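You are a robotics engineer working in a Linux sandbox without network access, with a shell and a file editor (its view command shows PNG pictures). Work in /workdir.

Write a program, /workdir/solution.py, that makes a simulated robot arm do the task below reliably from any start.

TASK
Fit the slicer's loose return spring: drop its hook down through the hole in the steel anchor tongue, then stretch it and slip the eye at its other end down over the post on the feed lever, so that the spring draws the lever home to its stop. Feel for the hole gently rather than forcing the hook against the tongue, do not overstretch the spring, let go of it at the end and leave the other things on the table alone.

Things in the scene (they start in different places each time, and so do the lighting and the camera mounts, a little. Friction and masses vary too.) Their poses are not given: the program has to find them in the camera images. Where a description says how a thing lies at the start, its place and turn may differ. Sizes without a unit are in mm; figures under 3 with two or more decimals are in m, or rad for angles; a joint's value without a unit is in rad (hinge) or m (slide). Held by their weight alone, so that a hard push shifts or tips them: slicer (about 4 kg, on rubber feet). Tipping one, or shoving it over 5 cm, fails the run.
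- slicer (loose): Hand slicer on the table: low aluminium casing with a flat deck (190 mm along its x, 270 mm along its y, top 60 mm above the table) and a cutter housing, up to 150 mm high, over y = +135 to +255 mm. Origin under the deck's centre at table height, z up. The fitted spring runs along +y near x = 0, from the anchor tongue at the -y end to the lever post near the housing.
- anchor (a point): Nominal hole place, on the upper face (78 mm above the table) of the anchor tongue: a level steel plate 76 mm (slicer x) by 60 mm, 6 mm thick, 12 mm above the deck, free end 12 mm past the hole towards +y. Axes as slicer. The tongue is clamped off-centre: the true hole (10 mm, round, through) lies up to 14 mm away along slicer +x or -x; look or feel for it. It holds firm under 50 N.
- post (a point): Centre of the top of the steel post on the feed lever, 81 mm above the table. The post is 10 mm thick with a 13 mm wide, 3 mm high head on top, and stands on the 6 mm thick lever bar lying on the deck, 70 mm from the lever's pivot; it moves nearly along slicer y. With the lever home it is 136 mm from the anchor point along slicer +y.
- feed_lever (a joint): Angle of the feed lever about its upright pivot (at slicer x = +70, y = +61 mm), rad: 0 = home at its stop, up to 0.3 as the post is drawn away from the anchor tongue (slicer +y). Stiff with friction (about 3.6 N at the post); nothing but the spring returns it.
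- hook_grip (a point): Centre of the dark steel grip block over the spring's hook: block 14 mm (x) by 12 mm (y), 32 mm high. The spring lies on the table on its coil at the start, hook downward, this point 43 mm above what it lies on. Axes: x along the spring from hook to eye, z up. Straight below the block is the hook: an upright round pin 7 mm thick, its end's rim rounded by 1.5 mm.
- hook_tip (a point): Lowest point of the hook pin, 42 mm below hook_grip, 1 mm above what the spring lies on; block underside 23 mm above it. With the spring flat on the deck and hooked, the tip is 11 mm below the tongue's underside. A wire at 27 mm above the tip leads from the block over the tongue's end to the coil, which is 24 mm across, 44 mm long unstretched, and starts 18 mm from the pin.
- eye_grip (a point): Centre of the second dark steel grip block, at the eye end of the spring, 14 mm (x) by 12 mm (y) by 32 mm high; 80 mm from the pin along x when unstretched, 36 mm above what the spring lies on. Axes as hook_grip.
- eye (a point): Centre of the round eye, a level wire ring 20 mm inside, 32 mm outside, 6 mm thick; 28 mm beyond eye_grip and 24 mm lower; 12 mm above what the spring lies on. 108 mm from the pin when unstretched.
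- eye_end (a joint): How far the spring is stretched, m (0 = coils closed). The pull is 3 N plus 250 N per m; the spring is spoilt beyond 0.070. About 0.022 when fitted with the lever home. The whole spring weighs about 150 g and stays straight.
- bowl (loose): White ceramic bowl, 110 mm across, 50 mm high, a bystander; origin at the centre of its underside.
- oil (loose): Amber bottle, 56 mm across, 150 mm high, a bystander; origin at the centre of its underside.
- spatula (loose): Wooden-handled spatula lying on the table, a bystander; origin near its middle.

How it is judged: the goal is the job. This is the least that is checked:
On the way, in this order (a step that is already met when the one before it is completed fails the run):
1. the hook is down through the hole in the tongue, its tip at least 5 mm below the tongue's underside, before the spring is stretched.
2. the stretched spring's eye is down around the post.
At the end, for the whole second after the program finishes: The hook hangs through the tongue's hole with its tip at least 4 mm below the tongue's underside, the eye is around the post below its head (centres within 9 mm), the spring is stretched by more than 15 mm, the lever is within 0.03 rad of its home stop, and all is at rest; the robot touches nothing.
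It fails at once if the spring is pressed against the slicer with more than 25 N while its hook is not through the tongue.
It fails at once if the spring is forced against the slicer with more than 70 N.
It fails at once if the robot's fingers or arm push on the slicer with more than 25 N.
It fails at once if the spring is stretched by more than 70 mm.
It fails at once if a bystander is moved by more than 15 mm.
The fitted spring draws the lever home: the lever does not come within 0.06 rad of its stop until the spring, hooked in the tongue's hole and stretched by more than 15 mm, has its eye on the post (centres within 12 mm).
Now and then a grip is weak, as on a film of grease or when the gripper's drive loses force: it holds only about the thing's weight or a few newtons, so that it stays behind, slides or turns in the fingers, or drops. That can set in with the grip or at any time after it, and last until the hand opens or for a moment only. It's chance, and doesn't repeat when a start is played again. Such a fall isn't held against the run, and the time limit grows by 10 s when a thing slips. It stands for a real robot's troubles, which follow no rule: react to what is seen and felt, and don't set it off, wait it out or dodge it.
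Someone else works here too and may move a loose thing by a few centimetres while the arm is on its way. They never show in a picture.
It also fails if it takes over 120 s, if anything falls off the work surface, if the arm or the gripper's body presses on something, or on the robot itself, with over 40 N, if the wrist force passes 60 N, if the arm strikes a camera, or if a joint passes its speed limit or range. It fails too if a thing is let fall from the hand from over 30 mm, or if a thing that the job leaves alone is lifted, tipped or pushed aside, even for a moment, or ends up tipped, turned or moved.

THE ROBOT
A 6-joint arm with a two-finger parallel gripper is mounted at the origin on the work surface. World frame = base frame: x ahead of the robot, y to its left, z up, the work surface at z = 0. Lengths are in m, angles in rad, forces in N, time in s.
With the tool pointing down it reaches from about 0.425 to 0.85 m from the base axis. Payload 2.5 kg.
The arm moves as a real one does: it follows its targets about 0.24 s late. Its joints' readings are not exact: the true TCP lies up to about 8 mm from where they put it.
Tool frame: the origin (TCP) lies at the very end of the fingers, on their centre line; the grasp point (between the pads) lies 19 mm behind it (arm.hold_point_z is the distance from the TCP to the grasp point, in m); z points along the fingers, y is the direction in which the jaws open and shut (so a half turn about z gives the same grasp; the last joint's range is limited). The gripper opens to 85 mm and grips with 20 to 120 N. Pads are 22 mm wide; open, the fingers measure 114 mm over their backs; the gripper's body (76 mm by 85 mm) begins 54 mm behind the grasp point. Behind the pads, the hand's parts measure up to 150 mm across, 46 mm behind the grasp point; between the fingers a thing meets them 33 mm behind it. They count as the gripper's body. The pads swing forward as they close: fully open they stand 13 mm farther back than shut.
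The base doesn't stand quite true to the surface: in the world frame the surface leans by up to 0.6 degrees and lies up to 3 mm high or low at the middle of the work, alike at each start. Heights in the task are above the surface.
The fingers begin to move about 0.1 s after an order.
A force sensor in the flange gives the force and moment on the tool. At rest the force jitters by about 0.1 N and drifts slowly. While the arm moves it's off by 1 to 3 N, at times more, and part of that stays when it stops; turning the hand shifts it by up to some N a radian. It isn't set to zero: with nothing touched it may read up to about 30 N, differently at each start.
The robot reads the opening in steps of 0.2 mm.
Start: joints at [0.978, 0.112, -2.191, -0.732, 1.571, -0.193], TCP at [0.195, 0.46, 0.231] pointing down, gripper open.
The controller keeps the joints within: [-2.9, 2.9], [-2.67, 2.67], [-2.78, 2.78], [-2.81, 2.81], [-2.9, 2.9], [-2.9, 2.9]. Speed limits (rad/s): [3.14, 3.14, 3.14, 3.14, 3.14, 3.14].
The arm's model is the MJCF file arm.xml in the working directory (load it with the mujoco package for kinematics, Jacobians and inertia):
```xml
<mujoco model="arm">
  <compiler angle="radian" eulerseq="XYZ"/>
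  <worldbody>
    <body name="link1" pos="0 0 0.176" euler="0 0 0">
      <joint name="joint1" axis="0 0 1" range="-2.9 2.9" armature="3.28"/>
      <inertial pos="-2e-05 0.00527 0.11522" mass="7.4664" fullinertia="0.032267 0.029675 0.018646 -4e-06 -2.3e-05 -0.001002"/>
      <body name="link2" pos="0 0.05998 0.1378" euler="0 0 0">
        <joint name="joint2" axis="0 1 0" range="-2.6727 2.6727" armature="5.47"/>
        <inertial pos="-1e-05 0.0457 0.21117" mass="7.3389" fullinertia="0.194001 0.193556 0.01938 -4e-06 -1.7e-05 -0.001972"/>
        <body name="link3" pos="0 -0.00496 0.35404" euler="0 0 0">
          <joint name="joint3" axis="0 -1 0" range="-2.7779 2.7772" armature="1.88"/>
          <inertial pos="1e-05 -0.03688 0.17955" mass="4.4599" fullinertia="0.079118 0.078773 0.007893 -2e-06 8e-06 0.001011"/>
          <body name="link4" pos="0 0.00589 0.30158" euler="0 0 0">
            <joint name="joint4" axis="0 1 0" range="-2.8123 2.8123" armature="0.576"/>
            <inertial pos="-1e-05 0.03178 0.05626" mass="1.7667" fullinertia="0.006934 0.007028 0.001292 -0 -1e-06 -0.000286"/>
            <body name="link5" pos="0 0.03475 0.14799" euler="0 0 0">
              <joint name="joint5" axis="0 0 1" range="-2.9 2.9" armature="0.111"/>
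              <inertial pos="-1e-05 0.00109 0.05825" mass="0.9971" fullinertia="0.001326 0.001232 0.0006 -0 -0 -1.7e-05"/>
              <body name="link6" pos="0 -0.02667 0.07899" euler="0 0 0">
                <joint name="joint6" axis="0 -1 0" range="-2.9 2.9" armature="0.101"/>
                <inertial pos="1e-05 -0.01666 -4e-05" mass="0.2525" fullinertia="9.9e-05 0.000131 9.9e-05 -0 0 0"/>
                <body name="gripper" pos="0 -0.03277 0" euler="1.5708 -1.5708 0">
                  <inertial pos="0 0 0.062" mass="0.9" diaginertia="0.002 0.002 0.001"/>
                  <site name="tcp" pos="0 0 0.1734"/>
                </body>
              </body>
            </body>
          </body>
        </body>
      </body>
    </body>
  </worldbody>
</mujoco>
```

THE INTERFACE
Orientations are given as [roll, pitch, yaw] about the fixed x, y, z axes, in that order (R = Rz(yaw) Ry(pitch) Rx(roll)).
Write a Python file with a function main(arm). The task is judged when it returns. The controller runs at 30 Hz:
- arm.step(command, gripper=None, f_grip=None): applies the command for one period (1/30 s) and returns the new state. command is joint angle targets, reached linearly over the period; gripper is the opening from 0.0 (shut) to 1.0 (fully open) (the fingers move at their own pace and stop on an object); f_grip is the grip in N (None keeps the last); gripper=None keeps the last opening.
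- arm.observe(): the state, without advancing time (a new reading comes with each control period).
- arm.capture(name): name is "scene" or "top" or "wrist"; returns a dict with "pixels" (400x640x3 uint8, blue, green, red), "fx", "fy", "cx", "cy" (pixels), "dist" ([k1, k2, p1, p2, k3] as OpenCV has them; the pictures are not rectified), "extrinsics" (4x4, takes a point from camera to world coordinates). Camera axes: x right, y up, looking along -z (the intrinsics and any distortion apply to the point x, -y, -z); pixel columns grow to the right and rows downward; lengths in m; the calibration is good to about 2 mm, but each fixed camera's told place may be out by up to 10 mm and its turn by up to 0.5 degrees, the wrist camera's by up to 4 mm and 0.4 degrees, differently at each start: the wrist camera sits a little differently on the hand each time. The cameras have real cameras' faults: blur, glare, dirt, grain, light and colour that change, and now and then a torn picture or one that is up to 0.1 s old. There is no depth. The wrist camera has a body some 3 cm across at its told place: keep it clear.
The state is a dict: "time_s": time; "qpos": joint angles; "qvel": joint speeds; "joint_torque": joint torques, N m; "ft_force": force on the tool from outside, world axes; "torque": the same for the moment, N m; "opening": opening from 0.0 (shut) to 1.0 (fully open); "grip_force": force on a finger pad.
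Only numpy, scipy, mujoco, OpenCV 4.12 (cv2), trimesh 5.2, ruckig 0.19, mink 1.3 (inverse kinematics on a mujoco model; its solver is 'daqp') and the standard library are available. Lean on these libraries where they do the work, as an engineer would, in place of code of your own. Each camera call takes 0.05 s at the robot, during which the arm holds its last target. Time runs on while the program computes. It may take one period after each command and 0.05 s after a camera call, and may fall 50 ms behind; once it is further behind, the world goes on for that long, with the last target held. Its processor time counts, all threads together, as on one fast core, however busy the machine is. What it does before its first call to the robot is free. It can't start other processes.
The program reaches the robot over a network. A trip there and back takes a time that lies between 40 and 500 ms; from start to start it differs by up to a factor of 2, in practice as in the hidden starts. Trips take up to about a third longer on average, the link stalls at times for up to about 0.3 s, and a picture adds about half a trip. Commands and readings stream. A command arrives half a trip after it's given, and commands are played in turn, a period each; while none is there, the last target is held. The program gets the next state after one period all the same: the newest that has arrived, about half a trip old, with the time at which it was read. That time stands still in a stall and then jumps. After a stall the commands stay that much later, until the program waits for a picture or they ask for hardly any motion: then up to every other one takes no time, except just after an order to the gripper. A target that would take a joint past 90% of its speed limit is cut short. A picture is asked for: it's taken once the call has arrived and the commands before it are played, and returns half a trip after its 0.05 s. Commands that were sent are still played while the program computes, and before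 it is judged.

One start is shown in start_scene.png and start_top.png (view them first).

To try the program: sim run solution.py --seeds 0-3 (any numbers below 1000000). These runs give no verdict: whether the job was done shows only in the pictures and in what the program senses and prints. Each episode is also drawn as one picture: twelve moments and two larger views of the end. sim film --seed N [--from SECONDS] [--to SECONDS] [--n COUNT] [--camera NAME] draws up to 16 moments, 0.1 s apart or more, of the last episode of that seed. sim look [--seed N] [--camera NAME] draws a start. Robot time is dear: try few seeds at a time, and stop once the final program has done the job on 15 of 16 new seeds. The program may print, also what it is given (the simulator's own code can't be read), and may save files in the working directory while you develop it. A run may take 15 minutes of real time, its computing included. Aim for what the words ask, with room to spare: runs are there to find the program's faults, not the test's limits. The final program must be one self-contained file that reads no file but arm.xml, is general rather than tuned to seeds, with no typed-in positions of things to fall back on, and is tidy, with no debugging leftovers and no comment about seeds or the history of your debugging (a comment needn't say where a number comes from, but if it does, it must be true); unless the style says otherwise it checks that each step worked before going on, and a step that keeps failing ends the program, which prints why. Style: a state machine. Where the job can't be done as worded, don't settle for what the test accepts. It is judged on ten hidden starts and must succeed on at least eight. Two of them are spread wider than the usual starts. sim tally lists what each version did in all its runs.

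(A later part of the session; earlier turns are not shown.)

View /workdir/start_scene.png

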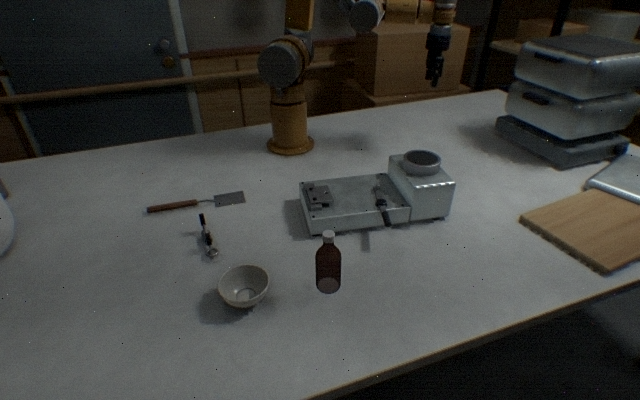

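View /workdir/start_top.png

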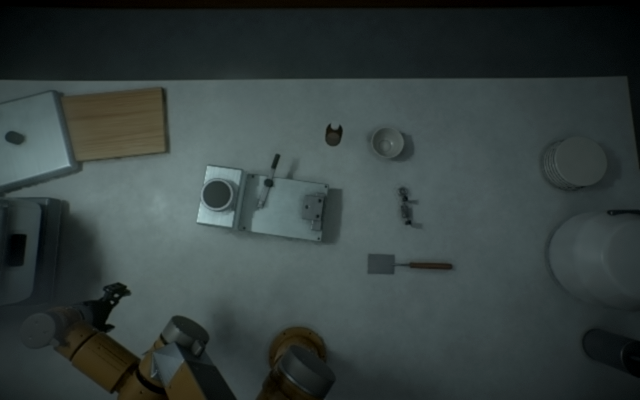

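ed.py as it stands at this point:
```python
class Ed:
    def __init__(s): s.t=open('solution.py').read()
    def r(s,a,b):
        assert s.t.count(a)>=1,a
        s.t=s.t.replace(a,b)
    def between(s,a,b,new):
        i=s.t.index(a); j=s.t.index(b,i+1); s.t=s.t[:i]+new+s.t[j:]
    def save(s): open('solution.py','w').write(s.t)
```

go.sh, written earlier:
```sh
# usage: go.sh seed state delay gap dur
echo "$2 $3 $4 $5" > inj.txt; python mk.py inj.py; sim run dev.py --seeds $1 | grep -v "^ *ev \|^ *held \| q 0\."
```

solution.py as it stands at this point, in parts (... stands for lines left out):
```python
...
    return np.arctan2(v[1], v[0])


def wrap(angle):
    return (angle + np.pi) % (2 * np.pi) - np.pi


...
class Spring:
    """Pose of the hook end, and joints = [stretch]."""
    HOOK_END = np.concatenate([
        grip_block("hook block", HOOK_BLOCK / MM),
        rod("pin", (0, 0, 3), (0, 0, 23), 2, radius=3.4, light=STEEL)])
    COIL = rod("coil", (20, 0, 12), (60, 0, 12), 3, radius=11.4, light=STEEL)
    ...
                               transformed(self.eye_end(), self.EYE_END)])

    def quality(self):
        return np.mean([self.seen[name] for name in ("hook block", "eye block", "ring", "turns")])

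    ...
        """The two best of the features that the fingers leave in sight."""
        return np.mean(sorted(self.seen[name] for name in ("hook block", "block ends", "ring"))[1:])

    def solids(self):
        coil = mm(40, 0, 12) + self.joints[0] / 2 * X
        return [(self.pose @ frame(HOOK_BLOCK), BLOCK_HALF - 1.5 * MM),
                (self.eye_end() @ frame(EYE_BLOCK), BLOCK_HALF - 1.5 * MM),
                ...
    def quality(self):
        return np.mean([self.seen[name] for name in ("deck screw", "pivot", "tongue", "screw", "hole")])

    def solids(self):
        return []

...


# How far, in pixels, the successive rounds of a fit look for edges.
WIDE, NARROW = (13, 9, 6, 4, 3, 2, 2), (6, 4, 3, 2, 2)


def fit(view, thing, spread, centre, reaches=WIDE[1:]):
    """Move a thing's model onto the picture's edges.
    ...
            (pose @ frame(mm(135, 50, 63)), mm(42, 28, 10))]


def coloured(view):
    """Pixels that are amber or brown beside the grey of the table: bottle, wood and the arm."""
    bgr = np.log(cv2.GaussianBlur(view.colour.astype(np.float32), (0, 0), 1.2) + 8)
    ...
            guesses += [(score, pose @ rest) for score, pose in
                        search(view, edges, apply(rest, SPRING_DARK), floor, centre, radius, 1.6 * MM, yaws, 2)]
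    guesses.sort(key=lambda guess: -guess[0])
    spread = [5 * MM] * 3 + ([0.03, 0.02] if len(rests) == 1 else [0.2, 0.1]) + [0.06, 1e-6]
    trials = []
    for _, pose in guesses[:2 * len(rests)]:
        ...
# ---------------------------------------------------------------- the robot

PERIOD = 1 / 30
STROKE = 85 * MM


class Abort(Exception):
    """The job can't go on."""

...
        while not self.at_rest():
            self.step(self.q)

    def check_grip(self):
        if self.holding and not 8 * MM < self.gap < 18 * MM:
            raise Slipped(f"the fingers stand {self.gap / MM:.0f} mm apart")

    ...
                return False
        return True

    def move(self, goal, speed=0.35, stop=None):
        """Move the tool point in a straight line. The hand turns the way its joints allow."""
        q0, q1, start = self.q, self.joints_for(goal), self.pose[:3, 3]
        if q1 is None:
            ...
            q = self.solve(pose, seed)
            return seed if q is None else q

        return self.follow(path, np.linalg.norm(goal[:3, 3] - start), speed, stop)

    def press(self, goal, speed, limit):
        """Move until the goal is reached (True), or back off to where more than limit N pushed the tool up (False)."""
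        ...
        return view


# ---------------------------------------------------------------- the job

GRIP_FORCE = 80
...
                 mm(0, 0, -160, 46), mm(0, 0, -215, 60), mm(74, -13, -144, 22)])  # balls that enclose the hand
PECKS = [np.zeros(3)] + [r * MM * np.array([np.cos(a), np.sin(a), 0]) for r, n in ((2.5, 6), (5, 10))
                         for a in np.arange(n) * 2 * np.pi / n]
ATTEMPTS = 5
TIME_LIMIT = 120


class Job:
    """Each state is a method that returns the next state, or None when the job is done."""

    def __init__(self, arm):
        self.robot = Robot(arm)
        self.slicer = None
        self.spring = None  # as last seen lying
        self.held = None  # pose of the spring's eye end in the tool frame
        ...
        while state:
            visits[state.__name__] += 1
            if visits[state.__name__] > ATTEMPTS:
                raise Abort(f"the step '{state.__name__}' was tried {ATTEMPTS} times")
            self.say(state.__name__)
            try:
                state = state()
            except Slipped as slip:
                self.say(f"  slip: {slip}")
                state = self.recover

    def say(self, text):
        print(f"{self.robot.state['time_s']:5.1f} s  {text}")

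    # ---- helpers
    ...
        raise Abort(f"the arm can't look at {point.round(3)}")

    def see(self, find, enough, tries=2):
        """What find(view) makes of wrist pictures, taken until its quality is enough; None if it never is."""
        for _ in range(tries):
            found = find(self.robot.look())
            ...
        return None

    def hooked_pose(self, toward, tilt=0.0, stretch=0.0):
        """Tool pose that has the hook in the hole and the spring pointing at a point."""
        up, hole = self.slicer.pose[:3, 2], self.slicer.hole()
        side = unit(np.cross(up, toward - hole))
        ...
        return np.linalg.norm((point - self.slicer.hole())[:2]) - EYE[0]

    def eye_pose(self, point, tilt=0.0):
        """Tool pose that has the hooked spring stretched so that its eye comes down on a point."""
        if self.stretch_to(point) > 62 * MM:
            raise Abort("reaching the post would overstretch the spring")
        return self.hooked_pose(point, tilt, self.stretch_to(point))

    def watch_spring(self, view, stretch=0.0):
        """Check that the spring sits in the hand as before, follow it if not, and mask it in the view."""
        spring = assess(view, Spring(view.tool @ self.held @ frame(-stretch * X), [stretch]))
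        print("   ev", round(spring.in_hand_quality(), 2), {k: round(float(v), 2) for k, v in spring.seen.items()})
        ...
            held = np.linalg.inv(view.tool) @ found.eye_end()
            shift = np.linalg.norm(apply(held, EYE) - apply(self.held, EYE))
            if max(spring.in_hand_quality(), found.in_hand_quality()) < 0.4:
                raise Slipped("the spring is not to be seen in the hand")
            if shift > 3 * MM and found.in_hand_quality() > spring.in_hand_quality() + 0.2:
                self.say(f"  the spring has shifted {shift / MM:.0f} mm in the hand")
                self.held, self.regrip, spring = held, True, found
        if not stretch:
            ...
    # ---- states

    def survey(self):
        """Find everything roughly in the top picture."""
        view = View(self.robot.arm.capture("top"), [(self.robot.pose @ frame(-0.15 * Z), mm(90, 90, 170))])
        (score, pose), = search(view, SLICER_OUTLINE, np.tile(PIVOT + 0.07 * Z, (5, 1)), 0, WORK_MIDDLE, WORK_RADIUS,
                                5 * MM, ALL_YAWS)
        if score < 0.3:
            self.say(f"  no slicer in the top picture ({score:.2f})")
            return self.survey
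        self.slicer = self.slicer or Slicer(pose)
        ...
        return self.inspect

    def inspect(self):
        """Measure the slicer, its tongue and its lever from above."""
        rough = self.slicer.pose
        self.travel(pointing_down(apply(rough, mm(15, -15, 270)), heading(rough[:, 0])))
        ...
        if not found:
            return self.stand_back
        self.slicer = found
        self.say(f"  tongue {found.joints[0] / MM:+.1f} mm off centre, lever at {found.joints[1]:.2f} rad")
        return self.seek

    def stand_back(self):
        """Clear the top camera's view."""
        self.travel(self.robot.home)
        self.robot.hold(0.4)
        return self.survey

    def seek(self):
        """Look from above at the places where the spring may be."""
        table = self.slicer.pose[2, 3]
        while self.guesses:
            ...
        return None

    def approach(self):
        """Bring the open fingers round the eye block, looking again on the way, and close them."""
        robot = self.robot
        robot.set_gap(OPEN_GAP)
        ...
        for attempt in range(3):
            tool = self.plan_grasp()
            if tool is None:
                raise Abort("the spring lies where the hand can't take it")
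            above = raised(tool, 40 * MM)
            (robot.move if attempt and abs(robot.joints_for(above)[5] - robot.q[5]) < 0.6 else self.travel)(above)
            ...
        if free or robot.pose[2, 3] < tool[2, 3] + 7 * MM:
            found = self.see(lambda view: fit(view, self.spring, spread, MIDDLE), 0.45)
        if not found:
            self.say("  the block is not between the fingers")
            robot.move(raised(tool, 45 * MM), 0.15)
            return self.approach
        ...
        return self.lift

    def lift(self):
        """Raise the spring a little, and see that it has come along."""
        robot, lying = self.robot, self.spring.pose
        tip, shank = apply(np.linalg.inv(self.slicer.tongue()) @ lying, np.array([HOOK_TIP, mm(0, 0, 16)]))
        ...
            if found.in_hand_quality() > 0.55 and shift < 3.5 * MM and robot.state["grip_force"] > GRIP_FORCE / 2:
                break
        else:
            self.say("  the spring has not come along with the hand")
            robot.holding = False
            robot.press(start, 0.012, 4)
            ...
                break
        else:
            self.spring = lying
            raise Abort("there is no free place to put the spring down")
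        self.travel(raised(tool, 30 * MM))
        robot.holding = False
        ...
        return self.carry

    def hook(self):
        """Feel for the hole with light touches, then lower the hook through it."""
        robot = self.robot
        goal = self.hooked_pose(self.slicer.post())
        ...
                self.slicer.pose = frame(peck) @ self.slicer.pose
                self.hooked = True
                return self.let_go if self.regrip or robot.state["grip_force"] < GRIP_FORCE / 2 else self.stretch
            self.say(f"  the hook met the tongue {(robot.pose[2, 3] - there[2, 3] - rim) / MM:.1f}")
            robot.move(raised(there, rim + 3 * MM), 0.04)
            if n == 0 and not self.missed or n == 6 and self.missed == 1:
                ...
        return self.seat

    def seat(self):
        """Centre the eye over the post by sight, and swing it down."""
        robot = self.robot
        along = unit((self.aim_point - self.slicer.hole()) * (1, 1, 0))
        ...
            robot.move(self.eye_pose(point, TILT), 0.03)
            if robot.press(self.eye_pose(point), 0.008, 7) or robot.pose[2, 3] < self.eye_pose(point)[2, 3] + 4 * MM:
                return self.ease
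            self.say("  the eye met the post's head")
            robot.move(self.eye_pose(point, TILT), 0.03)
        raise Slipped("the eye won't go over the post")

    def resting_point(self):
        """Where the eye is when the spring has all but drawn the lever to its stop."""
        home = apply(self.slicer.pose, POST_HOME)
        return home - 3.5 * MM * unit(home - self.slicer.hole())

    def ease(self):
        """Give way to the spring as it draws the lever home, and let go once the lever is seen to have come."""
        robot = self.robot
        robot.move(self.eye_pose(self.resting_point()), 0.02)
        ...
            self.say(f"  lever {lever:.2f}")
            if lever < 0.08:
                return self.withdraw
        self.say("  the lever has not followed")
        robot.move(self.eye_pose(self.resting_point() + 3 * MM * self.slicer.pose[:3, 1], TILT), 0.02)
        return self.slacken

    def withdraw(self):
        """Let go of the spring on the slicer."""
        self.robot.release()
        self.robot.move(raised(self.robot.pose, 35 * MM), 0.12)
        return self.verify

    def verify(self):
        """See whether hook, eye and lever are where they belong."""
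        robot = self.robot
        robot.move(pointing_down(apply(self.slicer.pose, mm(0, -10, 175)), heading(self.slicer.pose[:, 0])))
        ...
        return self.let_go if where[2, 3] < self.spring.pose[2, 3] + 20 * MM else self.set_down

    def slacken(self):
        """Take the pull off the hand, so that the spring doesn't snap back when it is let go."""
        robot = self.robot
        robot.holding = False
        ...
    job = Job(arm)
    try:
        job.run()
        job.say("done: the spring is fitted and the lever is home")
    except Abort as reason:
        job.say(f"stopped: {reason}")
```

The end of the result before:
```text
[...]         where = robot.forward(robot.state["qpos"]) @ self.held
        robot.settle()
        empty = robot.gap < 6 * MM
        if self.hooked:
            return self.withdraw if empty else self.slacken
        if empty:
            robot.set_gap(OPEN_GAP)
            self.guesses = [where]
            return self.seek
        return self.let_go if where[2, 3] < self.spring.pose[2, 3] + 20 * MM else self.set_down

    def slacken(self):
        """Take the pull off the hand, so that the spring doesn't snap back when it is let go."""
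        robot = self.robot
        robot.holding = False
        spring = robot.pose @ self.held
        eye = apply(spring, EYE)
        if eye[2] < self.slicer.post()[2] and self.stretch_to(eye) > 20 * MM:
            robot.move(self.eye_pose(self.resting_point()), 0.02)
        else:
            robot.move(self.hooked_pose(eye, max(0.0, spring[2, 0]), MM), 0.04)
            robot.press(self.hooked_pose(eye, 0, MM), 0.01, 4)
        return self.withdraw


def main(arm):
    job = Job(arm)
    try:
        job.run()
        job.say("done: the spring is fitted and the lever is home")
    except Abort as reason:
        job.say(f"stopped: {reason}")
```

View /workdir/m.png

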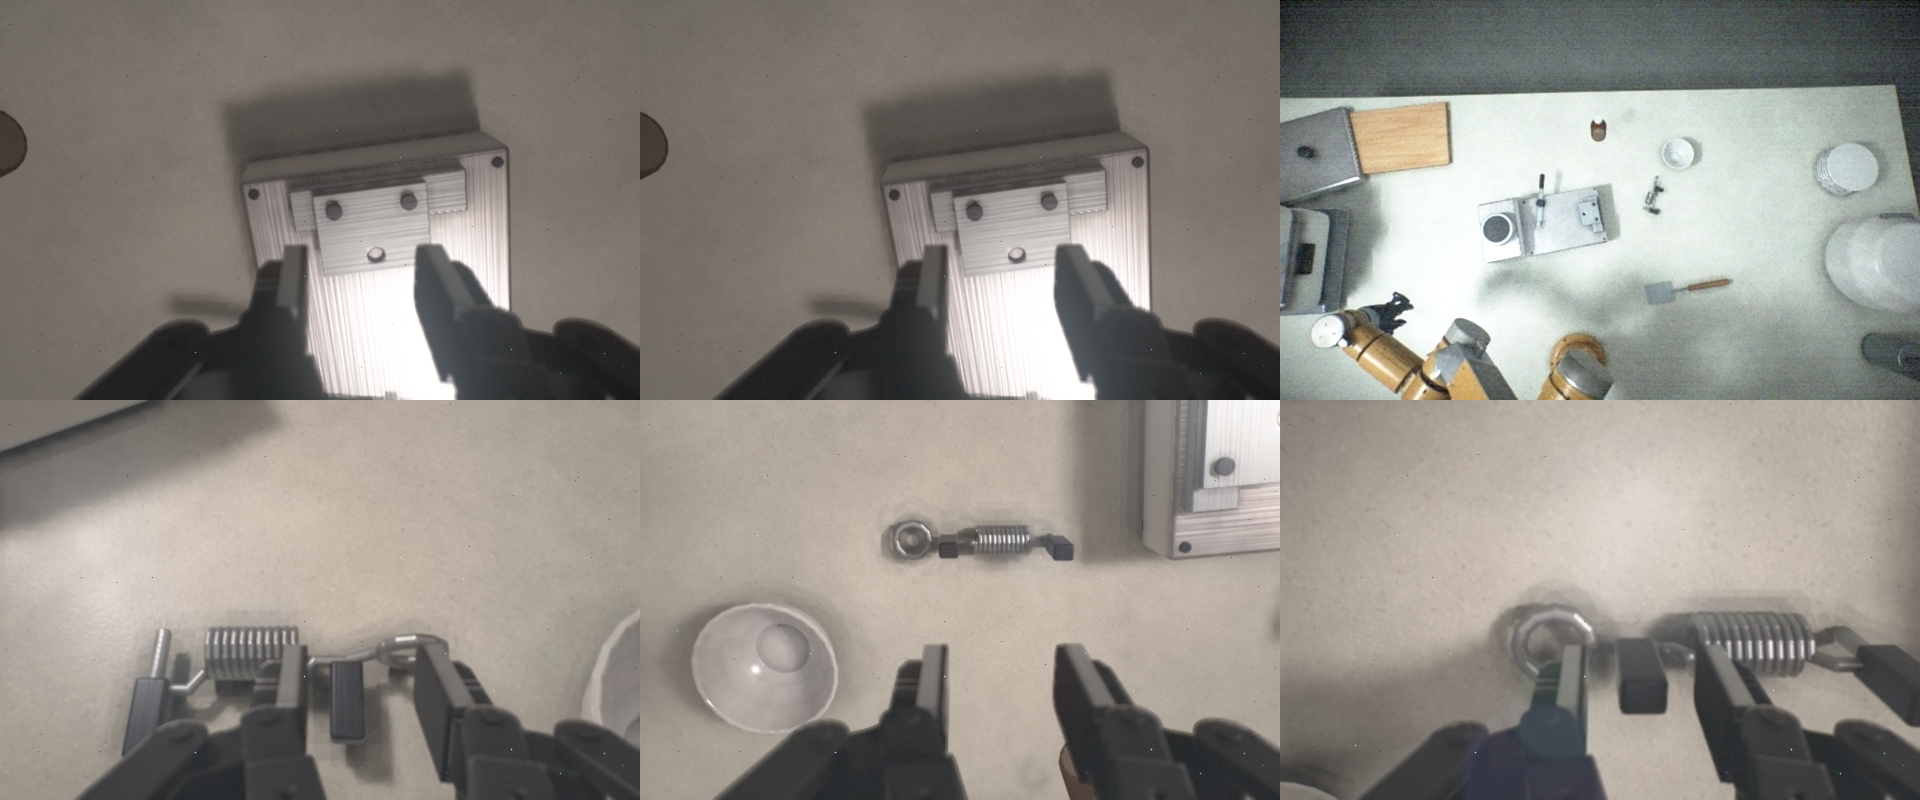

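```bash
cd /workdir; cp solution.py d/v1.py; cat > job.py <<'E'
# ---------------------------------------------------------------- the job

GRASP = pointing_down(mm(80, 0, 30), -np.pi / 2)  # the tool, in the spring's frame
TRAVEL_Z = 0.21  # fingertip height at which a held spring clears the bottle and the housing
HOVER = 1.5 * MM  # the held spring stays this far above the deck
TILT = 0.115  # rad by which the hooked spring is raised to pass its eye over the post
SPRING_RATE = 250
MOST_STRETCH = 62 * MM
ARM_GIVE = 3 * MM  # about how far the arm yields to the stretched spring
# Balls (x, y, z, radius) that stand for the hand and the spring in clearance checks; fingers first.
HAND_BALLS = np.array([mm(0, 22, -18, 14), mm(0, -22, -18, 14), mm(0, 42, -65, 26), mm(0, -42, -65, 26),
                       mm(0, 0, -105, 46), mm(0, 0, -160, 46), mm(0, 0, -215, 60), mm(74, -13, -144, 22)])
SPRING_BALLS = np.array([mm(0, 0, 5, 5), mm(0, 0, 48, 10), mm(24, 0, 12, 12), mm(56, 0, 12, 12), mm(108, 0, 12, 16)])
# Places to feel for the hole, round where it was seen: a wider pattern after each miss.
PECKS = [[r * MM * np.array([np.cos(a), np.sin(a), 0]) for r, n in rings for a in np.arange(n) * 2 * np.pi / n]
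         for rings in ([(0, 1)], [(0, 1), (3, 6)], [(5.5, 10)])]
ATTEMPTS = 5


def placed(pose, balls):
    return np.c_[apply(pose, balls[:, :3]), balls[:, 3]]


class Job:
    """Each state is a method that returns the next state, or None when the job is done.

    survey > inspect > seek > approach > lift > carry > aim > hook > stretch > seat > ease > withdraw > verify.
    A slip leads to recover, and from there back to seek or approach. A spring that lies on its side, or
    points where the last joint can't follow, goes through set_down and is taken anew."""

    def __init__(self, arm):
        self.robot = Robot(arm)
        self.slicer = None
        self.bystanders = None
        self.guesses = []  # poses at which to look for the spring
        self.spring = None  # as last seen lying
        self.held = None  # pose of the spring's eye end in the tool frame
        self.dropped = False  # the spring may lie any way up, and on the slicer
        self.shifted = False  # the spring has moved in the fingers since it was gripped
        self.hooked = False
        self.misses = 0  # rounds of feeling that did not find the hole
        self.unloaded = np.zeros(3)  # force reading before the stretch
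        self.aim_point = None  # where the eye is steered to

    def run(self):
        state, visits = self.survey, Counter()
        while state:
            visits[state.__name__] += 1
            if visits[state.__name__] > ATTEMPTS:
                raise Abort(f"the step '{state.__name__}' was tried {ATTEMPTS} times")
            self.say(state.__name__)
            try:
                state = state()
            except Slipped as slip:
                self.say(f"  slip: {slip}")
                state = self.recover

    def say(self, text):
        print(f"{self.robot.state['time_s']:5.1f} s  {text}")

    # ---- getting about

    def table(self):
        return self.slicer.pose[2, 3]

    def clearance(self, balls):
        """Least distance from some balls to the slicer and the bystanders."""
        centres, columns = balls[:, :3], self.bystanders
        gaps = [np.linalg.norm(np.maximum(np.abs(apply(np.linalg.inv(pose), centres)) - half, 0), axis=1)
                for pose, half in slicer_boxes(self.slicer.pose)]
        beside = np.linalg.norm(centres[:, None, :2] - columns[:, :2], axis=2) - columns[:, 2]
        gaps.append(np.hypot(np.maximum(beside, 0), np.maximum(centres[:, 2:] - columns[:, 3], 0)).min(1))
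        return (np.min(gaps, axis=0) - balls[:, 3]).min()

    def is_clear(self, tool):
        """Whether the hand, and the spring if it is held, keep off everything."""
        balls = placed(tool, HAND_BALLS)
        if self.robot.holding:
            balls = np.vstack([balls, placed(tool @ self.held, SPRING_BALLS)])
        return self.clearance(balls) > 12 * MM and (balls[:, 2] - balls[:, 3]).min() > self.table() + 5 * MM

    def reachable(self, tool):
        return all(self.robot.joints_for(pose) is not None for pose in (tool, at_height(tool, TRAVEL_Z)))

    def travel(self, goal):
        """Go straight to a goal that is near, if the way is clear; otherwise up, across and down."""
        robot = self.robot
        path = robot.line_to(goal)
        near = np.linalg.norm((goal - robot.pose)[:2, 3]) < 0.07 and max(goal[2, 3], robot.pose[2, 3]) < TRAVEL_Z - 0.03
        if not (near and all(self.is_clear(robot.forward(path(u))) for u in np.linspace(0.1, 1, 10))):
            if robot.pose[2, 3] < TRAVEL_Z - 0.03:
                robot.move(at_height(robot.pose, TRAVEL_Z))
            if goal[2, 3] < TRAVEL_Z:
                robot.move(at_height(goal, TRAVEL_Z))
        robot.move(goal)

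    def view_pose(self, xy, z, yaw):
        """A pose, turned as near yaw as the arm allows, that has a place on the table in the wrist picture."""
        for turn in (0, 0.5, -0.5, 1.5, -1.5, np.pi):
            pose = pointing_down([*xy, z], yaw + turn) @ frame((0.2 * z - 0.04) * X)
            distance = np.linalg.norm(pose[:2, 3])
            pose[:2, 3] *= np.clip(distance, REACH[0], REACH[1] - 0.05) / distance
            if self.robot.joints_for(pose) is not None:
                return pose
        raise Abort(f"the arm can't look at {xy.round(3)}")

    def see(self, find, enough, tries=2):
        """What find(view) makes of wrist pictures, taken until its quality is enough; None if it never is."""
        for _ in range(tries):
            found = find(self.robot.look())
            if found.quality() >= enough:
                return found
        self.say(f"  no good match in the picture ({found.quality():.2f})")
        return None

    # ---- planning with the spring

    def plan_grasp(self, spring):
        """Tool pose that takes the eye block of a spring at some pose, or None."""
        if spring[2, 2] > 0.85:
            level = frame(apply(spring, EYE_BLOCK), heading(spring[:, 0]) * Z) @ frame(-EYE_BLOCK)
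            tool = (level if spring[2, 2] > 0.997 else spring) @ GRASP
            return next((tool for tool in (tool, tool @ frame(rotvec=np.pi * Z)) if self.reachable(tool)), None)
        # On its side: lean the hand towards the block's top, so that the opposite lean stands the spring up.
        # With no room to lean, take it from straight above and move it to where there is room.
        roll = np.arctan2(spring[2, 1], spring[2, 2])
        side = np.sign(roll)
        for lean, tip in ((0.8, mm(80, 4.5 * side, 35)), (0.65, mm(80, 3 * side, 36)), (0.0, mm(80, -4 * side, 39))):
            base = spring @ frame(tip, (lean * side - roll) * X) @ pointing_down((0, 0, 0), -np.pi / 2)
            for tool in sorted((base, base @ frame(rotvec=np.pi * Z)), key=lambda tool: -tool[2, 0]):
                if (lean == 0 or self.clearance(placed(tool, HAND_BALLS[4:])) > 8 * MM) and self.reachable(tool):
                    return tool
        return None

    def plan_set_down(self):
        """Tool pose that puts the held spring on a free part of the table, where the next grasp can be a better one."""
        now = self.robot.pose @ self.held
        here = apply(now, MIDDLE)[:2]
        places = (here + (dx, dy) for dx in np.arange(-10, 11) * 0.03 for dy in np.arange(-15, 16) * 0.03)
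        places = [p for p in places if REACH[0] + 0.06 < np.linalg.norm(p) < REACH[1] - 0.1 and abs(heading(p)) < 0.7
                  and self.clearance(np.array([[*p, self.table(), 0.075]])) > 15 * MM]
        rest = max(UPRIGHT + ON_SIDE, key=lambda rest: 0.45 * rest[2, 2] - (rest @ np.linalg.inv(self.held))[2, 2])
        for place in sorted(places, key=lambda p: np.linalg.norm(p - here))[:60]:
            for turn in np.radians([0, 45, -45, 90, -90, 135, -135, 180]):
                spring = frame([*place, self.table()], (heading(now[:, 0]) + turn) * Z) @ rest
                tool = spring @ np.linalg.inv(self.held)
                if self.clearance(placed(tool, HAND_BALLS)) < 20 * MM or not self.reachable(tool):
                    continue
                then = self.plan_grasp(spring)
                if then is not None and (is_square(np.linalg.inv(then) @ spring) or then[2, 2] > -0.75):
                    return tool
        raise Abort("there is no free place to put the spring down")

    def hooked_pose(self, toward, tilt=0.0, stretch=0.0):
        """Tool pose that has the hook in the hole and the spring pointing at a point."""
        up, hole = self.slicer.pose[:3, 2], self.slicer.hole()
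        side = unit(np.cross(up, toward - hole))
        flat = frame(hole + (DECK_Z + HOVER - ANCHOR[2]) * up)
        flat[:3, :3] = np.c_[np.cross(side, up), side, up]
        return flat @ turn_about(13.5 * MM * Z, -tilt * Y) @ frame(stretch * X) @ np.linalg.inv(self.held)

    def stretch_to(self, point):
        return np.linalg.norm((point - self.slicer.hole())[:2]) - EYE[0]

    def eye_pose(self, point, tilt=0.0):
        """Tool pose that has the hooked spring stretched so that its eye comes down on a point."""
        if self.stretch_to(point) > MOST_STRETCH:
            raise Abort("reaching the post would overstretch the spring")
        return self.hooked_pose(point, tilt, self.stretch_to(point))

    def resting_point(self):
        """Where the eye is when the spring has all but drawn the lever to its stop."""
        home = apply(self.slicer.pose, POST_HOME)
        return home - 3.5 * MM * unit(home - self.slicer.hole())

    def pull(self):
        """Force with which the spring draws the hand towards the hole."""
        return (self.unloaded - self.robot.force(3)) @ unit(self.slicer.post() - self.slicer.hole())

    def eye_is_down(self):
        """Whether the hand is where it has the stretched spring's eye round the post."""
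        eye = apply(self.robot.pose @ self.held, EYE)
        return eye[2] < self.slicer.post()[2] and self.stretch_to(eye) > 15 * MM

    def watch_spring(self, view, stretch=0.0):
        """Check that the spring sits in the hand as before, follow it if not, and mask it in the view."""
        spring = assess(view, Spring(view.tool @ self.held @ frame(-stretch * X), [stretch]))
        if spring.in_hand_quality() < 0.6:
            starts = [frame(-sag * MM * Z) @ turn_about(mm(80, 0, 42), roll * X)
                      for sag in (0, 6, 12) for roll in (0, -0.2, 0.2)]
            found = max((fit(view, Spring(spring.pose @ start, [stretch]), [3 * MM] * 3 + [0.15, 0.05, 0.03, FIXED],
                             EYE_BLOCK + stretch * X, WIDE) for start in starts), key=Spring.in_hand_quality)
            held = np.linalg.inv(view.tool) @ found.eye_end()
            shift = np.linalg.norm(apply(held, EYE) - apply(self.held, EYE))
            if max(spring.in_hand_quality(), found.in_hand_quality()) < 0.4:
                raise Slipped("the spring is not to be seen in the hand")
            if shift > 3 * MM and found.in_hand_quality() > spring.in_hand_quality() + 0.2:
                self.say(f"  the spring has shifted {shift / MM:.0f} mm in the hand")
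                self.held, self.shifted, spring = held, True, found
        if not self.hooked:  # Hanging free it is clear of its shadow, and is measured best.
            found = fit_at_any_depth(view, spring, [2 * MM] * 3 + [0.02, 0.008, 0.012, FIXED], EYE_BLOCK, 2 * MM, NARROW)
            if found.seen["ring"] > 0.6 and found.seen["hook block"] > 0.6:
                self.held, spring = np.linalg.inv(view.tool) @ found.pose, found
        view.blockers += spring.cover()
        return view

    def check_firm(self, view, stretch=0.0):
        self.watch_spring(view, stretch)
        if self.shifted or self.robot.grip_is_weak():
            raise Slipped("the grip is not firm enough for the pull")

    # ---- states

    def survey(self):
        """Find everything roughly in the top picture."""
        view = View(self.robot.arm.capture("top"), [(self.robot.pose @ frame(-0.15 * Z), mm(90, 90, 170))])
        score, pose = slicer_guess(view)
        if score < 0.3:
            self.say(f"  no slicer in the top picture ({score:.2f})")
            return self.survey
        colour_mask = coloured(view)
        view.blockers += slicer_boxes(pose)
        view.usable &= ~ndimage.binary_dilation(ndimage.binary_opening(colour_mask), iterations=4)
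        self.guesses = spring_guesses(view, UPRIGHT + ON_SIDE if self.dropped else UPRIGHT)
        if self.dropped:
            self.guesses.insert(1, pose @ frame(mm(0, -75, 60), np.pi / 2 * Z))
        if self.slicer and self.slicer.seen:
            return self.seek
        self.slicer, self.bystanders = Slicer(pose), find_bystanders(view, colour_mask)
        return self.inspect

    def inspect(self):
        """Measure the slicer, its tongue and its lever from above."""
        rough = self.slicer.pose
        self.travel(pointing_down(apply(rough, mm(15, -15, 270)), heading(rough[:, 0])))
        found = self.see(lambda view: find_slicer(view, rough), 0.6, 3)
        if not found:
            return self.stand_back
        self.slicer = found
        self.say(f"  tongue {found.joints[0] / MM:+.1f} mm off centre, lever at {found.joints[1]:.2f} rad")
        return self.seek

    def stand_back(self):
        """Clear the top camera's view."""
        self.travel(self.robot.home)
        self.robot.hold(0.4)
        return self.survey

    def seek(self):
        """Look from above at the places where the spring may be."""
        self.hooked = False
        while self.guesses:
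            guess = self.guesses.pop(0)
            xy = apply(guess, MIDDLE)[:2]
            if self.dropped:
                self.travel(self.view_pose(xy, TRAVEL_Z + 0.06, heading(xy)))
                floors = [self.table(), self.table() + DECK_Z]
                found = self.see(lambda view: find_spring(view, xy, 0.15, floors, UPRIGHT + ON_SIDE), 0.6, 1)
            else:
                self.travel(self.view_pose(xy, TRAVEL_Z, heading(guess[:, 0]) - np.pi / 2))
                found = self.see(lambda view: find_spring(view, xy, 0.09, [self.table()], UPRIGHT), 0.55)
            if found:
                self.spring = found
                return self.approach
        self.dropped = True
        return self.stand_back

    def approach(self):
        """Bring the open fingers round the eye block, looking again on the way, and close them."""
        robot = self.robot
        robot.set_gap(OPEN_GAP)
        upright = self.spring.pose[2, 2] > 0.85
        spread = [4 * MM] * 3 + ([0.1, 0.05] if self.dropped else [0.02, 0.015]) + [0.04, FIXED]

        def find_again(view):
            near = fit_at_any_depth(view, self.spring, spread, MIDDLE)
            if near.quality() > 0.65:
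                return near
            middle = apply(self.spring.pose, MIDDLE)
            moved = find_spring(view, middle, 0.06, [middle[2] - MIDDLE[2]], UPRIGHT if upright else ON_SIDE)
            return max(near, moved, key=Spring.quality)

        tool = self.plan_grasp(self.spring.pose)
        if tool is None:
            raise Abort("the spring lies where the hand can't take it")
        above = tool @ frame(-40 * MM * Z)
        self.travel(above)
        found = self.see(find_again, 0.5)
        if not found:
            self.guesses = [self.spring.pose]
            return self.seek
        self.spring, planned, tool = found, tool, self.plan_grasp(found.pose)
        if tool is None or np.linalg.norm((tool - planned)[:3, 3]) > 12 * MM or angle(np.linalg.inv(planned) @ tool) > 0.2:
            self.say("  the spring is not where it was")
            return self.approach
        robot.move(tool @ frame(-37 * MM * Z), 0.08)
        if upright:
            free = robot.press(tool, 0.03, 4)
        else:
            free = robot.press(tool @ frame(-7 * MM * Z), 0.03, 4) and robot.press(tool, 0.009, 3)
        down = free or robot.pose[2, 3] < tool[2, 3] + 7 * MM
        found = down and self.see(lambda view: fit(view, self.spring, spread, MIDDLE), 0.45)
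        if not found:
            self.say("  the block is not between the fingers")
            robot.move(above, 0.15)
            return self.approach
        self.spring, self.held, self.shifted = found, np.linalg.inv(robot.pose) @ found.pose, False
        robot.grip()
        return self.lift

    def lift(self):
        """Raise the spring a little, and see that it has come along."""
        robot, lying = self.robot, self.spring.pose
        tip, shank = apply(np.linalg.inv(self.slicer.tongue()) @ lying, np.array([HOOK_TIP, mm(0, 0, 16)]))
        in_hole = np.linalg.norm((shank - ANCHOR)[:2]) < 6 * MM and tip[2] < 70 * MM and is_square(self.held)
        start = robot.pose
        robot.move(raised(start, 2 * MM if in_hole else 22 * MM), 0.08)
        # The pads have centred the block and squared it up, but left its roll and its height as they were.
        roll = np.arctan2(-self.held[0, 2], -self.held[2, 2])
        square = frame(rotvec=roll * Y) @ frame(rotvec=np.pi * (self.held[1, 0] > 0) * Z) @ np.linalg.inv(GRASP)
        square[:3, 3] += apply(self.held, EYE_BLOCK) * (1, 0, 1) - apply(square, EYE_BLOCK)
        spread = [3 * MM, 0.5 * MM, 0.25 * MM, 0.02, 0.008, 0.015, FIXED]
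        for _ in range(2):
            view = robot.look()
            found = fit(view, Spring(view.tool @ square), spread, EYE_BLOCK, WIDE)
            held = np.linalg.inv(view.tool) @ found.pose
            shift = np.linalg.norm((apply(held, EYE_BLOCK) - apply(square, EYE_BLOCK))[::2])
            if found.in_hand_quality() > 0.55 and shift < 3.5 * MM and not robot.grip_is_weak():
                break
        else:
            self.say("  the spring has not come along with the hand")
            robot.holding, self.dropped = False, True
            robot.press(start, 0.012, 4)
            return self.let_go
        self.held, self.hooked = held, in_hole
        if in_hole:
            robot.move(self.hooked_pose(self.slicer.post()), 0.03)
            return self.stretch
        return self.carry if is_square(held) else self.set_down

    def set_down(self):
        """Put the held spring down on the table."""
        robot, tool = self.robot, self.plan_set_down()
        self.travel(raised(tool, 24 * MM))
        robot.holding = False
        if robot.press(raised(tool, 6 * MM), 0.025, 3):
            robot.press(raised(tool, -12 * MM), 0.008, 2.5)
        return self.let_go

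    def let_go(self):
        """Open the hand and draw it back, to take the spring anew."""
        robot = self.robot
        self.spring, self.hooked = Spring(robot.pose @ self.held), False
        robot.release()
        robot.move(robot.pose @ frame(-45 * MM * Z), 0.15)
        return self.approach

    def carry(self):
        """Take the spring over the slicer, and see whether that still stands where it did."""
        known, self.hooked = self.slicer, False
        self.travel(at_height(self.hooked_pose(known.post()), TRAVEL_Z))
        found = self.see(lambda view: find_slicer(self.watch_spring(view), known.pose), 0.55)
        if not found:
            self.robot.move(self.robot.pose @ frame(mm(-20, 20, -40)))
            found = self.see(lambda view: find_slicer(self.watch_spring(view), known.pose), 0.5)
        if not found:
            return self.carry
        if not self.dropped and found.lever_quality() < known.lever_quality():
            found.joints[1] = known.joints[1]
        self.slicer = found
        return self.aim

    def aim(self):
        """Measure the hole from close by, with the hook a little to one side of it, until two pictures agree."""
        if not is_square(self.held):
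            return self.set_down
        self.robot.move(raised(self.hooked_pose(self.slicer.post()), 42 * MM) @ frame(mm(-10, 16, 0)), 0.2)
        holes = []
        for _ in range(4):
            view = self.watch_spring(self.robot.look(0.65))
            found = fit(view, self.slicer, [2 * MM] * 3 + [0.005, 0.005, 0.008, 0.5 * MM, 0.01], ANCHOR)
            if np.mean([found.seen[name] for name in ("tongue", "screw", "hole", "pivot")]) > 0.5:
                if any(np.linalg.norm(found.hole() - hole) < 0.8 * MM for hole in holes):
                    self.slicer = found
                    return self.hook
                holes.append(found.hole())
        self.say("  the hole is not where it was")
        return self.carry

    def hook(self):
        """Feel for the hole with light touches, then lower the hook through it."""
        robot = self.robot
        goal = self.hooked_pose(self.slicer.post())
        rim = ANCHOR[2] - DECK_Z - HOVER - HOOK_TIP[2]  # height above the goal at which the tip meets the tongue
        robot.move(raised(goal, rim + 12 * MM), 0.1)
        for peck in PECKS[self.misses % len(PECKS)]:
            there = frame(peck) @ goal
            robot.move(raised(there, rim + 3 * MM), 0.04)
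            if robot.press(raised(there, rim - 5 * MM), 0.006, 3.5):
                if robot.press(there, 0.008, 4.5) or robot.pose[2, 3] < there[2, 3] + 4 * MM:
                    self.slicer.pose, self.hooked = frame(peck) @ self.slicer.pose, True
                    return self.let_go if self.shifted or robot.grip_is_weak() else self.stretch
            self.say("  the hook met the tongue")
            robot.move(raised(there, rim + 3 * MM), 0.04)
        self.misses += 1
        return self.aim

    def stretch(self):
        """Tilt the spring about its hook and draw the eye to above the post. The pull proves that the hook holds."""
        robot, post = self.robot, self.slicer.post()
        self.unloaded = robot.force()
        self.aim_point = post + ARM_GIVE * unit(post - self.slicer.hole())
        robot.move(self.hooked_pose(post, TILT), 0.03)
        self.check_firm(robot.look())
        arrived = robot.move(self.eye_pose(self.aim_point, TILT), 0.03, lambda: self.pull() > 23)
        if not arrived or self.pull() < 0.5 * SPRING_RATE * self.stretch_to(self.aim_point):
            raise Slipped(f"the spring pulls with {self.pull():.1f} N")
        self.say(f"  the spring pulls with {self.pull():.1f} N")
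        return self.seat

    def seat(self):
        """Centre the eye over the post by sight, and swing it down."""
        robot = self.robot
        along = unit((self.aim_point - self.slicer.hole()) * (1, 1, 0))
        for _ in range(3):
            view = robot.look()
            self.check_firm(view, self.stretch_to(self.slicer.post()))
            seen = fit(view, self.slicer, [1.5 * MM, 1.5 * MM, 0.5 * MM, 0.003, 0.003, 0.005, FIXED, 0.01], POST_HOME, NARROW)
            # The eye moves outwards a little as it swings down.
            miss = (seen.post() - apply(view.tool @ self.held, EYE)) * (1, 1, 0) - 0.8 * MM * along
            self.aim_point = self.aim_point + np.clip(miss, -4 * MM, 4 * MM)
            robot.move(self.eye_pose(self.aim_point, TILT), 0.03)
            if np.linalg.norm(miss) < 3 * MM:
                break
        side = np.cross(Z, along)
        for nudge in (0 * side, along, side, -side, -along):
            point = self.aim_point + 3 * MM * nudge
            robot.move(self.eye_pose(point, TILT), 0.03)
            if robot.press(self.eye_pose(point), 0.008, 7) or robot.pose[2, 3] < self.eye_pose(point)[2, 3] + 4 * MM:
                return self.ease
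            self.say("  the eye met the post's head")
            robot.move(self.eye_pose(point, TILT), 0.03)
        return self.slacken

    def ease(self):
        """Give way to the spring as it draws the lever home, and let go once the lever is seen to have come."""
        robot = self.robot
        if self.pull() < 0.4 * SPRING_RATE * self.stretch_to(self.aim_point):
            raise Slipped("the spring has stopped pulling")
        robot.move(self.eye_pose(self.resting_point()), 0.02)
        for _ in range(2):
            view = robot.look()
            view.blockers += Spring(view.tool @ self.held).cover()
            if scan_lever(view, self.slicer).joints[1] < 0.08:
                return self.withdraw
        self.say("  the lever has not followed")
        robot.move(self.eye_pose(apply(self.slicer.pose, POST_HOME), TILT), 0.02)
        return self.slacken

    def withdraw(self):
        """Let go of the spring on the slicer."""
        self.robot.release()
        self.robot.move(raised(self.robot.pose, 35 * MM), 0.12)
        return self.verify

    def verify(self):
        """See whether hook, eye and lever are where they belong."""
        self.robot.move(pointing_down(apply(self.slicer.pose, mm(0, -10, 175)), heading(self.slicer.pose[:, 0])))
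        for _ in range(3):
            view = self.robot.look()
            slicer = fit(view, scan_lever(view, self.slicer), [2 * MM] * 3 + [0.005, 0.005, 0.008, 0.3 * MM, 0.02], ANCHOR)
            lever, toward = slicer.joints[1], slicer.post() - slicer.hole()
            # Under the pull the pin lies 1.5 mm off the hole's centre, and the eye 5 mm off the post's.
            pose = frame(slicer.hole() + (DECK_Z - ANCHOR[2]) * Z + 1.5 * MM * unit(toward), heading(toward) * Z)
            if lever > 0.08 and slicer.quality() > 0.5:
                break
            spring = fit(view, Spring(pose, [self.stretch_to(slicer.post()) - 6.5 * MM]),
                         [1.5 * MM] * 3 + [0.15, 0.02, 0.02, 2 * MM], MIDDLE)
            off_post = np.linalg.norm((apply(spring.eye_end(), EYE) - slicer.post())[:2])
            depth = (slicer.hole() - apply(spring.pose, HOOK_TIP))[2] - 6 * MM
            self.say(f"  lever {lever:.3f} rad, stretch {spring.joints[0] / MM:.0f} mm, eye {off_post / MM:.0f} mm off "
                     f"the post's centre, tip {depth / MM:.0f} mm below the tongue (match {spring.quality():.2f})")
            if spring.quality() > 0.5 and lever < 0.03 and off_post < 9 * MM and depth > 4 * MM:
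                return None
        if lever < 0.06:
            raise Abort("the lever is at its stop, but the pictures don't show the spring in place")
        self.slicer, self.guesses, self.dropped = slicer, [pose], True
        return self.seek

    def recover(self):
        """After a slip: feel what is left in the hand, and choose the way back."""
        robot = self.robot
        robot.holding, self.dropped = False, True
        where = robot.forward(robot.state["qpos"]) @ self.held
        robot.hold(0.5)
        robot.settle()
        if self.hooked:
            if self.pull() > 4:
                return self.slacken
            if not robot.has_block() or self.eye_is_down():
                return self.withdraw
            robot.holding = True
            return self.carry if self.stretch_to(apply(robot.pose @ self.held, EYE)) > 15 * MM else self.slacken
        if apply(where, MIDDLE)[2] < apply(self.spring.pose, MIDDLE)[2] + 10 * MM or not robot.has_block():
            robot.release()
            self.guesses = [where]
            if np.linalg.norm((where - self.spring.pose)[:2, 3]) > 0.1:
                self.guesses.append(self.spring.pose)
            return self.seek
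        return self.set_down

    def slacken(self):
        """Take the pull off the hand, so that the spring doesn't snap back when it is let go."""
        robot = self.robot
        robot.holding = False
        spring, taut = robot.pose @ self.held, self.pull() > 4
        eye = apply(spring, EYE)
        if self.eye_is_down():
            robot.move(self.eye_pose(self.resting_point()), 0.015, lambda: self.pull() < 1)
            return self.withdraw
        robot.move(self.hooked_pose(eye, max(0.0, spring[2, 0]), MM), 0.025, lambda: taut and self.pull() < 1)
        if self.stretch_to(apply(robot.pose @ self.held, EYE)) < 5 * MM and robot.has_block():
            robot.press(self.hooked_pose(eye, 0, MM), 0.01, 4)
        return self.withdraw


def main(arm):
    job = Job(arm)
    try:
        job.run()
        job.say("done: the spring is fitted and the lever is home")
    except Abort as reason:
        job.say(f"stopped: {reason}")
E
python - <<'E'
from ed import *
e=Ed()
e.t=e.t[:e.t.index('# ---------------------------------------------------------------- the job')]+open('job.py').read()
e.r('''ATTEMPTS = 5

''','''ATTEMPTS = 6


def is_square(held):
    """Whether a spring at this pose in the tool frame hangs the way it must for hooking."""
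    return angle(GRASP @ held) < 0.4

''')
e.r('def wrap(angle):\n    return (angle + np.pi) % (2 * np.pi) - np.pi','def wrap(a):\n    return (a + np.pi) % (2 * np.pi) - np.pi\n\n\ndef angle(T):\n    return Rotation.from_matrix(T[:3, :3]).magnitude()')
e.r('STROKE = 85 * MM\n','STROKE = 85 * MM\nOPEN_GAP = 34 * MM\nGRIP_FORCE = 80\n')
e.r('WIDE, NARROW = (13, 9, 6, 4, 3, 2, 2), (6, 4, 3, 2, 2)\n','WIDE, NARROW = (13, 9, 6, 4, 3, 2, 2), (6, 4, 3, 2, 2)\nFIXED = 1e-6  # the spread of what a fit must leave alone\n')
e.r('[0.06, 1e-6]','[0.06, FIXED]')
e.r('''    def solids(self):
        coil =''','''    def cover(self):
        """Boxes round the whole spring, for masking it."""
        half = self.joints[0] / 2 * X
        return [(self.eye_end() @ frame(EYE), mm(17, 17, 4)), (self.pose @ frame(mm(0, 0, 28)), mm(6, 6, 28)),
                (self.pose @ frame(mm(50, 0, 14) + half), mm(42, 12, 12) + half)]

    def solids(self):
        """Boxes inside the spring's thick parts, which hide its other edges."""
        coil =''')
e.r('''    def solids(self):
        return []''','''    def lever_quality(self):
        return np.mean([self.seen[name] for name in ("bar", "post")])

    def solids(self):
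        return []''')
e.r('''def coloured(view):''','''def slicer_guess(view):
    """Score and pose of the best match for the slicer in the top picture."""
    dark = np.tile(PIVOT + 70 * MM * Z, (5, 1))
    return search(view, SLICER_OUTLINE, dark, 0, WORK_MIDDLE, WORK_RADIUS, 5 * MM, ALL_YAWS)[0]


def coloured(view):''')
e.r('''    def check_grip(self):
        if self.holding and not 8 * MM < self.gap < 18 * MM:''','''    def has_block(self):
        return 8 * MM < self.gap < 18 * MM

    def grip_is_weak(self):
        return self.state["grip_force"] < GRIP_FORCE / 2

    def check_grip(self):
        if self.holding and not self.has_block():''')
e.r('''    def move(self, goal, speed=0.35, stop=None):
        """Move the tool point in a straight line. The hand turns the way its joints allow."""''','''    def line_to(self, goal):
        """Joint path that takes the tool point along a straight line. The hand turns the way its joints allow."""''')
e.r('''        return self.follow(path, np.linalg.norm(goal[:3, 3] - start), speed, stop)
''','''        return path

    def move(self, goal, speed=0.35, stop=None):
        return self.follow(self.line_to(goal), np.linalg.norm((goal - self.pose)[:3, 3]), speed, stop)
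''')
e.save()
E
python -m pyflakes solution.py 2>/dev/null; bash go.sh 8 stretch 3.2 24 0.8; bash go.sh 9 carry 1.4 22 0.3
```

```text
seed 8: ran (86.02 s, 4.03 s of it while the program computed)
  peaks (forces smoothed over 0.04 s; joint_speed as a share of its limit): {'wrist_N': 12.9, 'joint_speed': 0.32}; upsets: ['spring was moved 16 mm at 9.8 s']
  printed:
      0.0 s  survey
      0.0 s  inspect
      4.9 s    tongue +10.3 mm off centre, lever at 0.15 rad
      4.9 s  seek
      8.0 s  approach
     10.9 s    the spring is not where it was
     10.9 s  approach
     18.2 s  lift
     20.3 s  carry
     24.2 s  aim
     27.5 s  hook
     34.0 s  stretch
    INJECT 37.1833
     37.8 s    slip: the fingers stand 19 mm apart
     37.8 s  recover
     38.5 s  withdraw
     40.0 s  verify
     42.0 s  seek
     44.0 s  approach
     53.9 s  lift
     56.1 s  carry
     58.7 s  aim
     62.1 s  hook
     68.8 s  stretch
     73.4 s    the spring pulls with 12.2 N
     73.4 s  seat
     78.3 s  ease
     80.7 s  withdraw
     82.2 s  verify
     84.2 s    lever -0.011 rad, stretch 23 mm, eye 4 mm off the post's centre, tip 11 mm below the tongue (match 0.70)
     84.2 s  done: the spring is fitted and the lever is home
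    saved 9f9a
seed 8 drawn, picture: /workdir/pics/film_17_8.png
1 run
seed 9: ran (89.13 s, 3.29 s of it while the program computed)
  peaks (forces smoothed over 0.04 s; joint_speed as a share of its limit): {'wrist_N': 16.86, 'joint_speed': 0.7}; upsets: ['spring was moved 22 mm at 11.3 s']
  printed:
      0.0 s  survey
      0.0 s  inspect
      4.9 s    tongue +6.3 mm off centre, lever at 0.23 rad
      4.9 s  seek
      8.3 s  approach
     12.5 s    the spring is not where it was
     12.5 s  approach
     19.7 s  lift
     21.6 s  set_down
     27.2 s  let_go
     28.7 s  approach
     37.0 s  lift
     39.0 s  carry
    INJECT 40.45
     41.0 s    slip: the fingers stand 20 mm apart
     41.0 s  recover
     43.2 s  seek
     45.4 s  approach
     55.8 s  lift
     58.0 s  carry
     61.6 s  aim
     64.9 s  hook
     71.6 s  stretch
     76.4 s    the spring pulls with 13.3 N
     76.4 s  seat
     81.4 s  ease
     84.0 s  withdraw
     85.5 s  verify
     87.4 s    lever 0.004 rad, stretch 22 mm, eye 5 mm off the post's centre, tip 10 mm below the tongue (match 0.68)
     87.4 s  done: the spring is fitted and the lever is home
    saved 9056
seed 9 drawn, picture: /workdir/pics/film_18_9.png
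1 run
```

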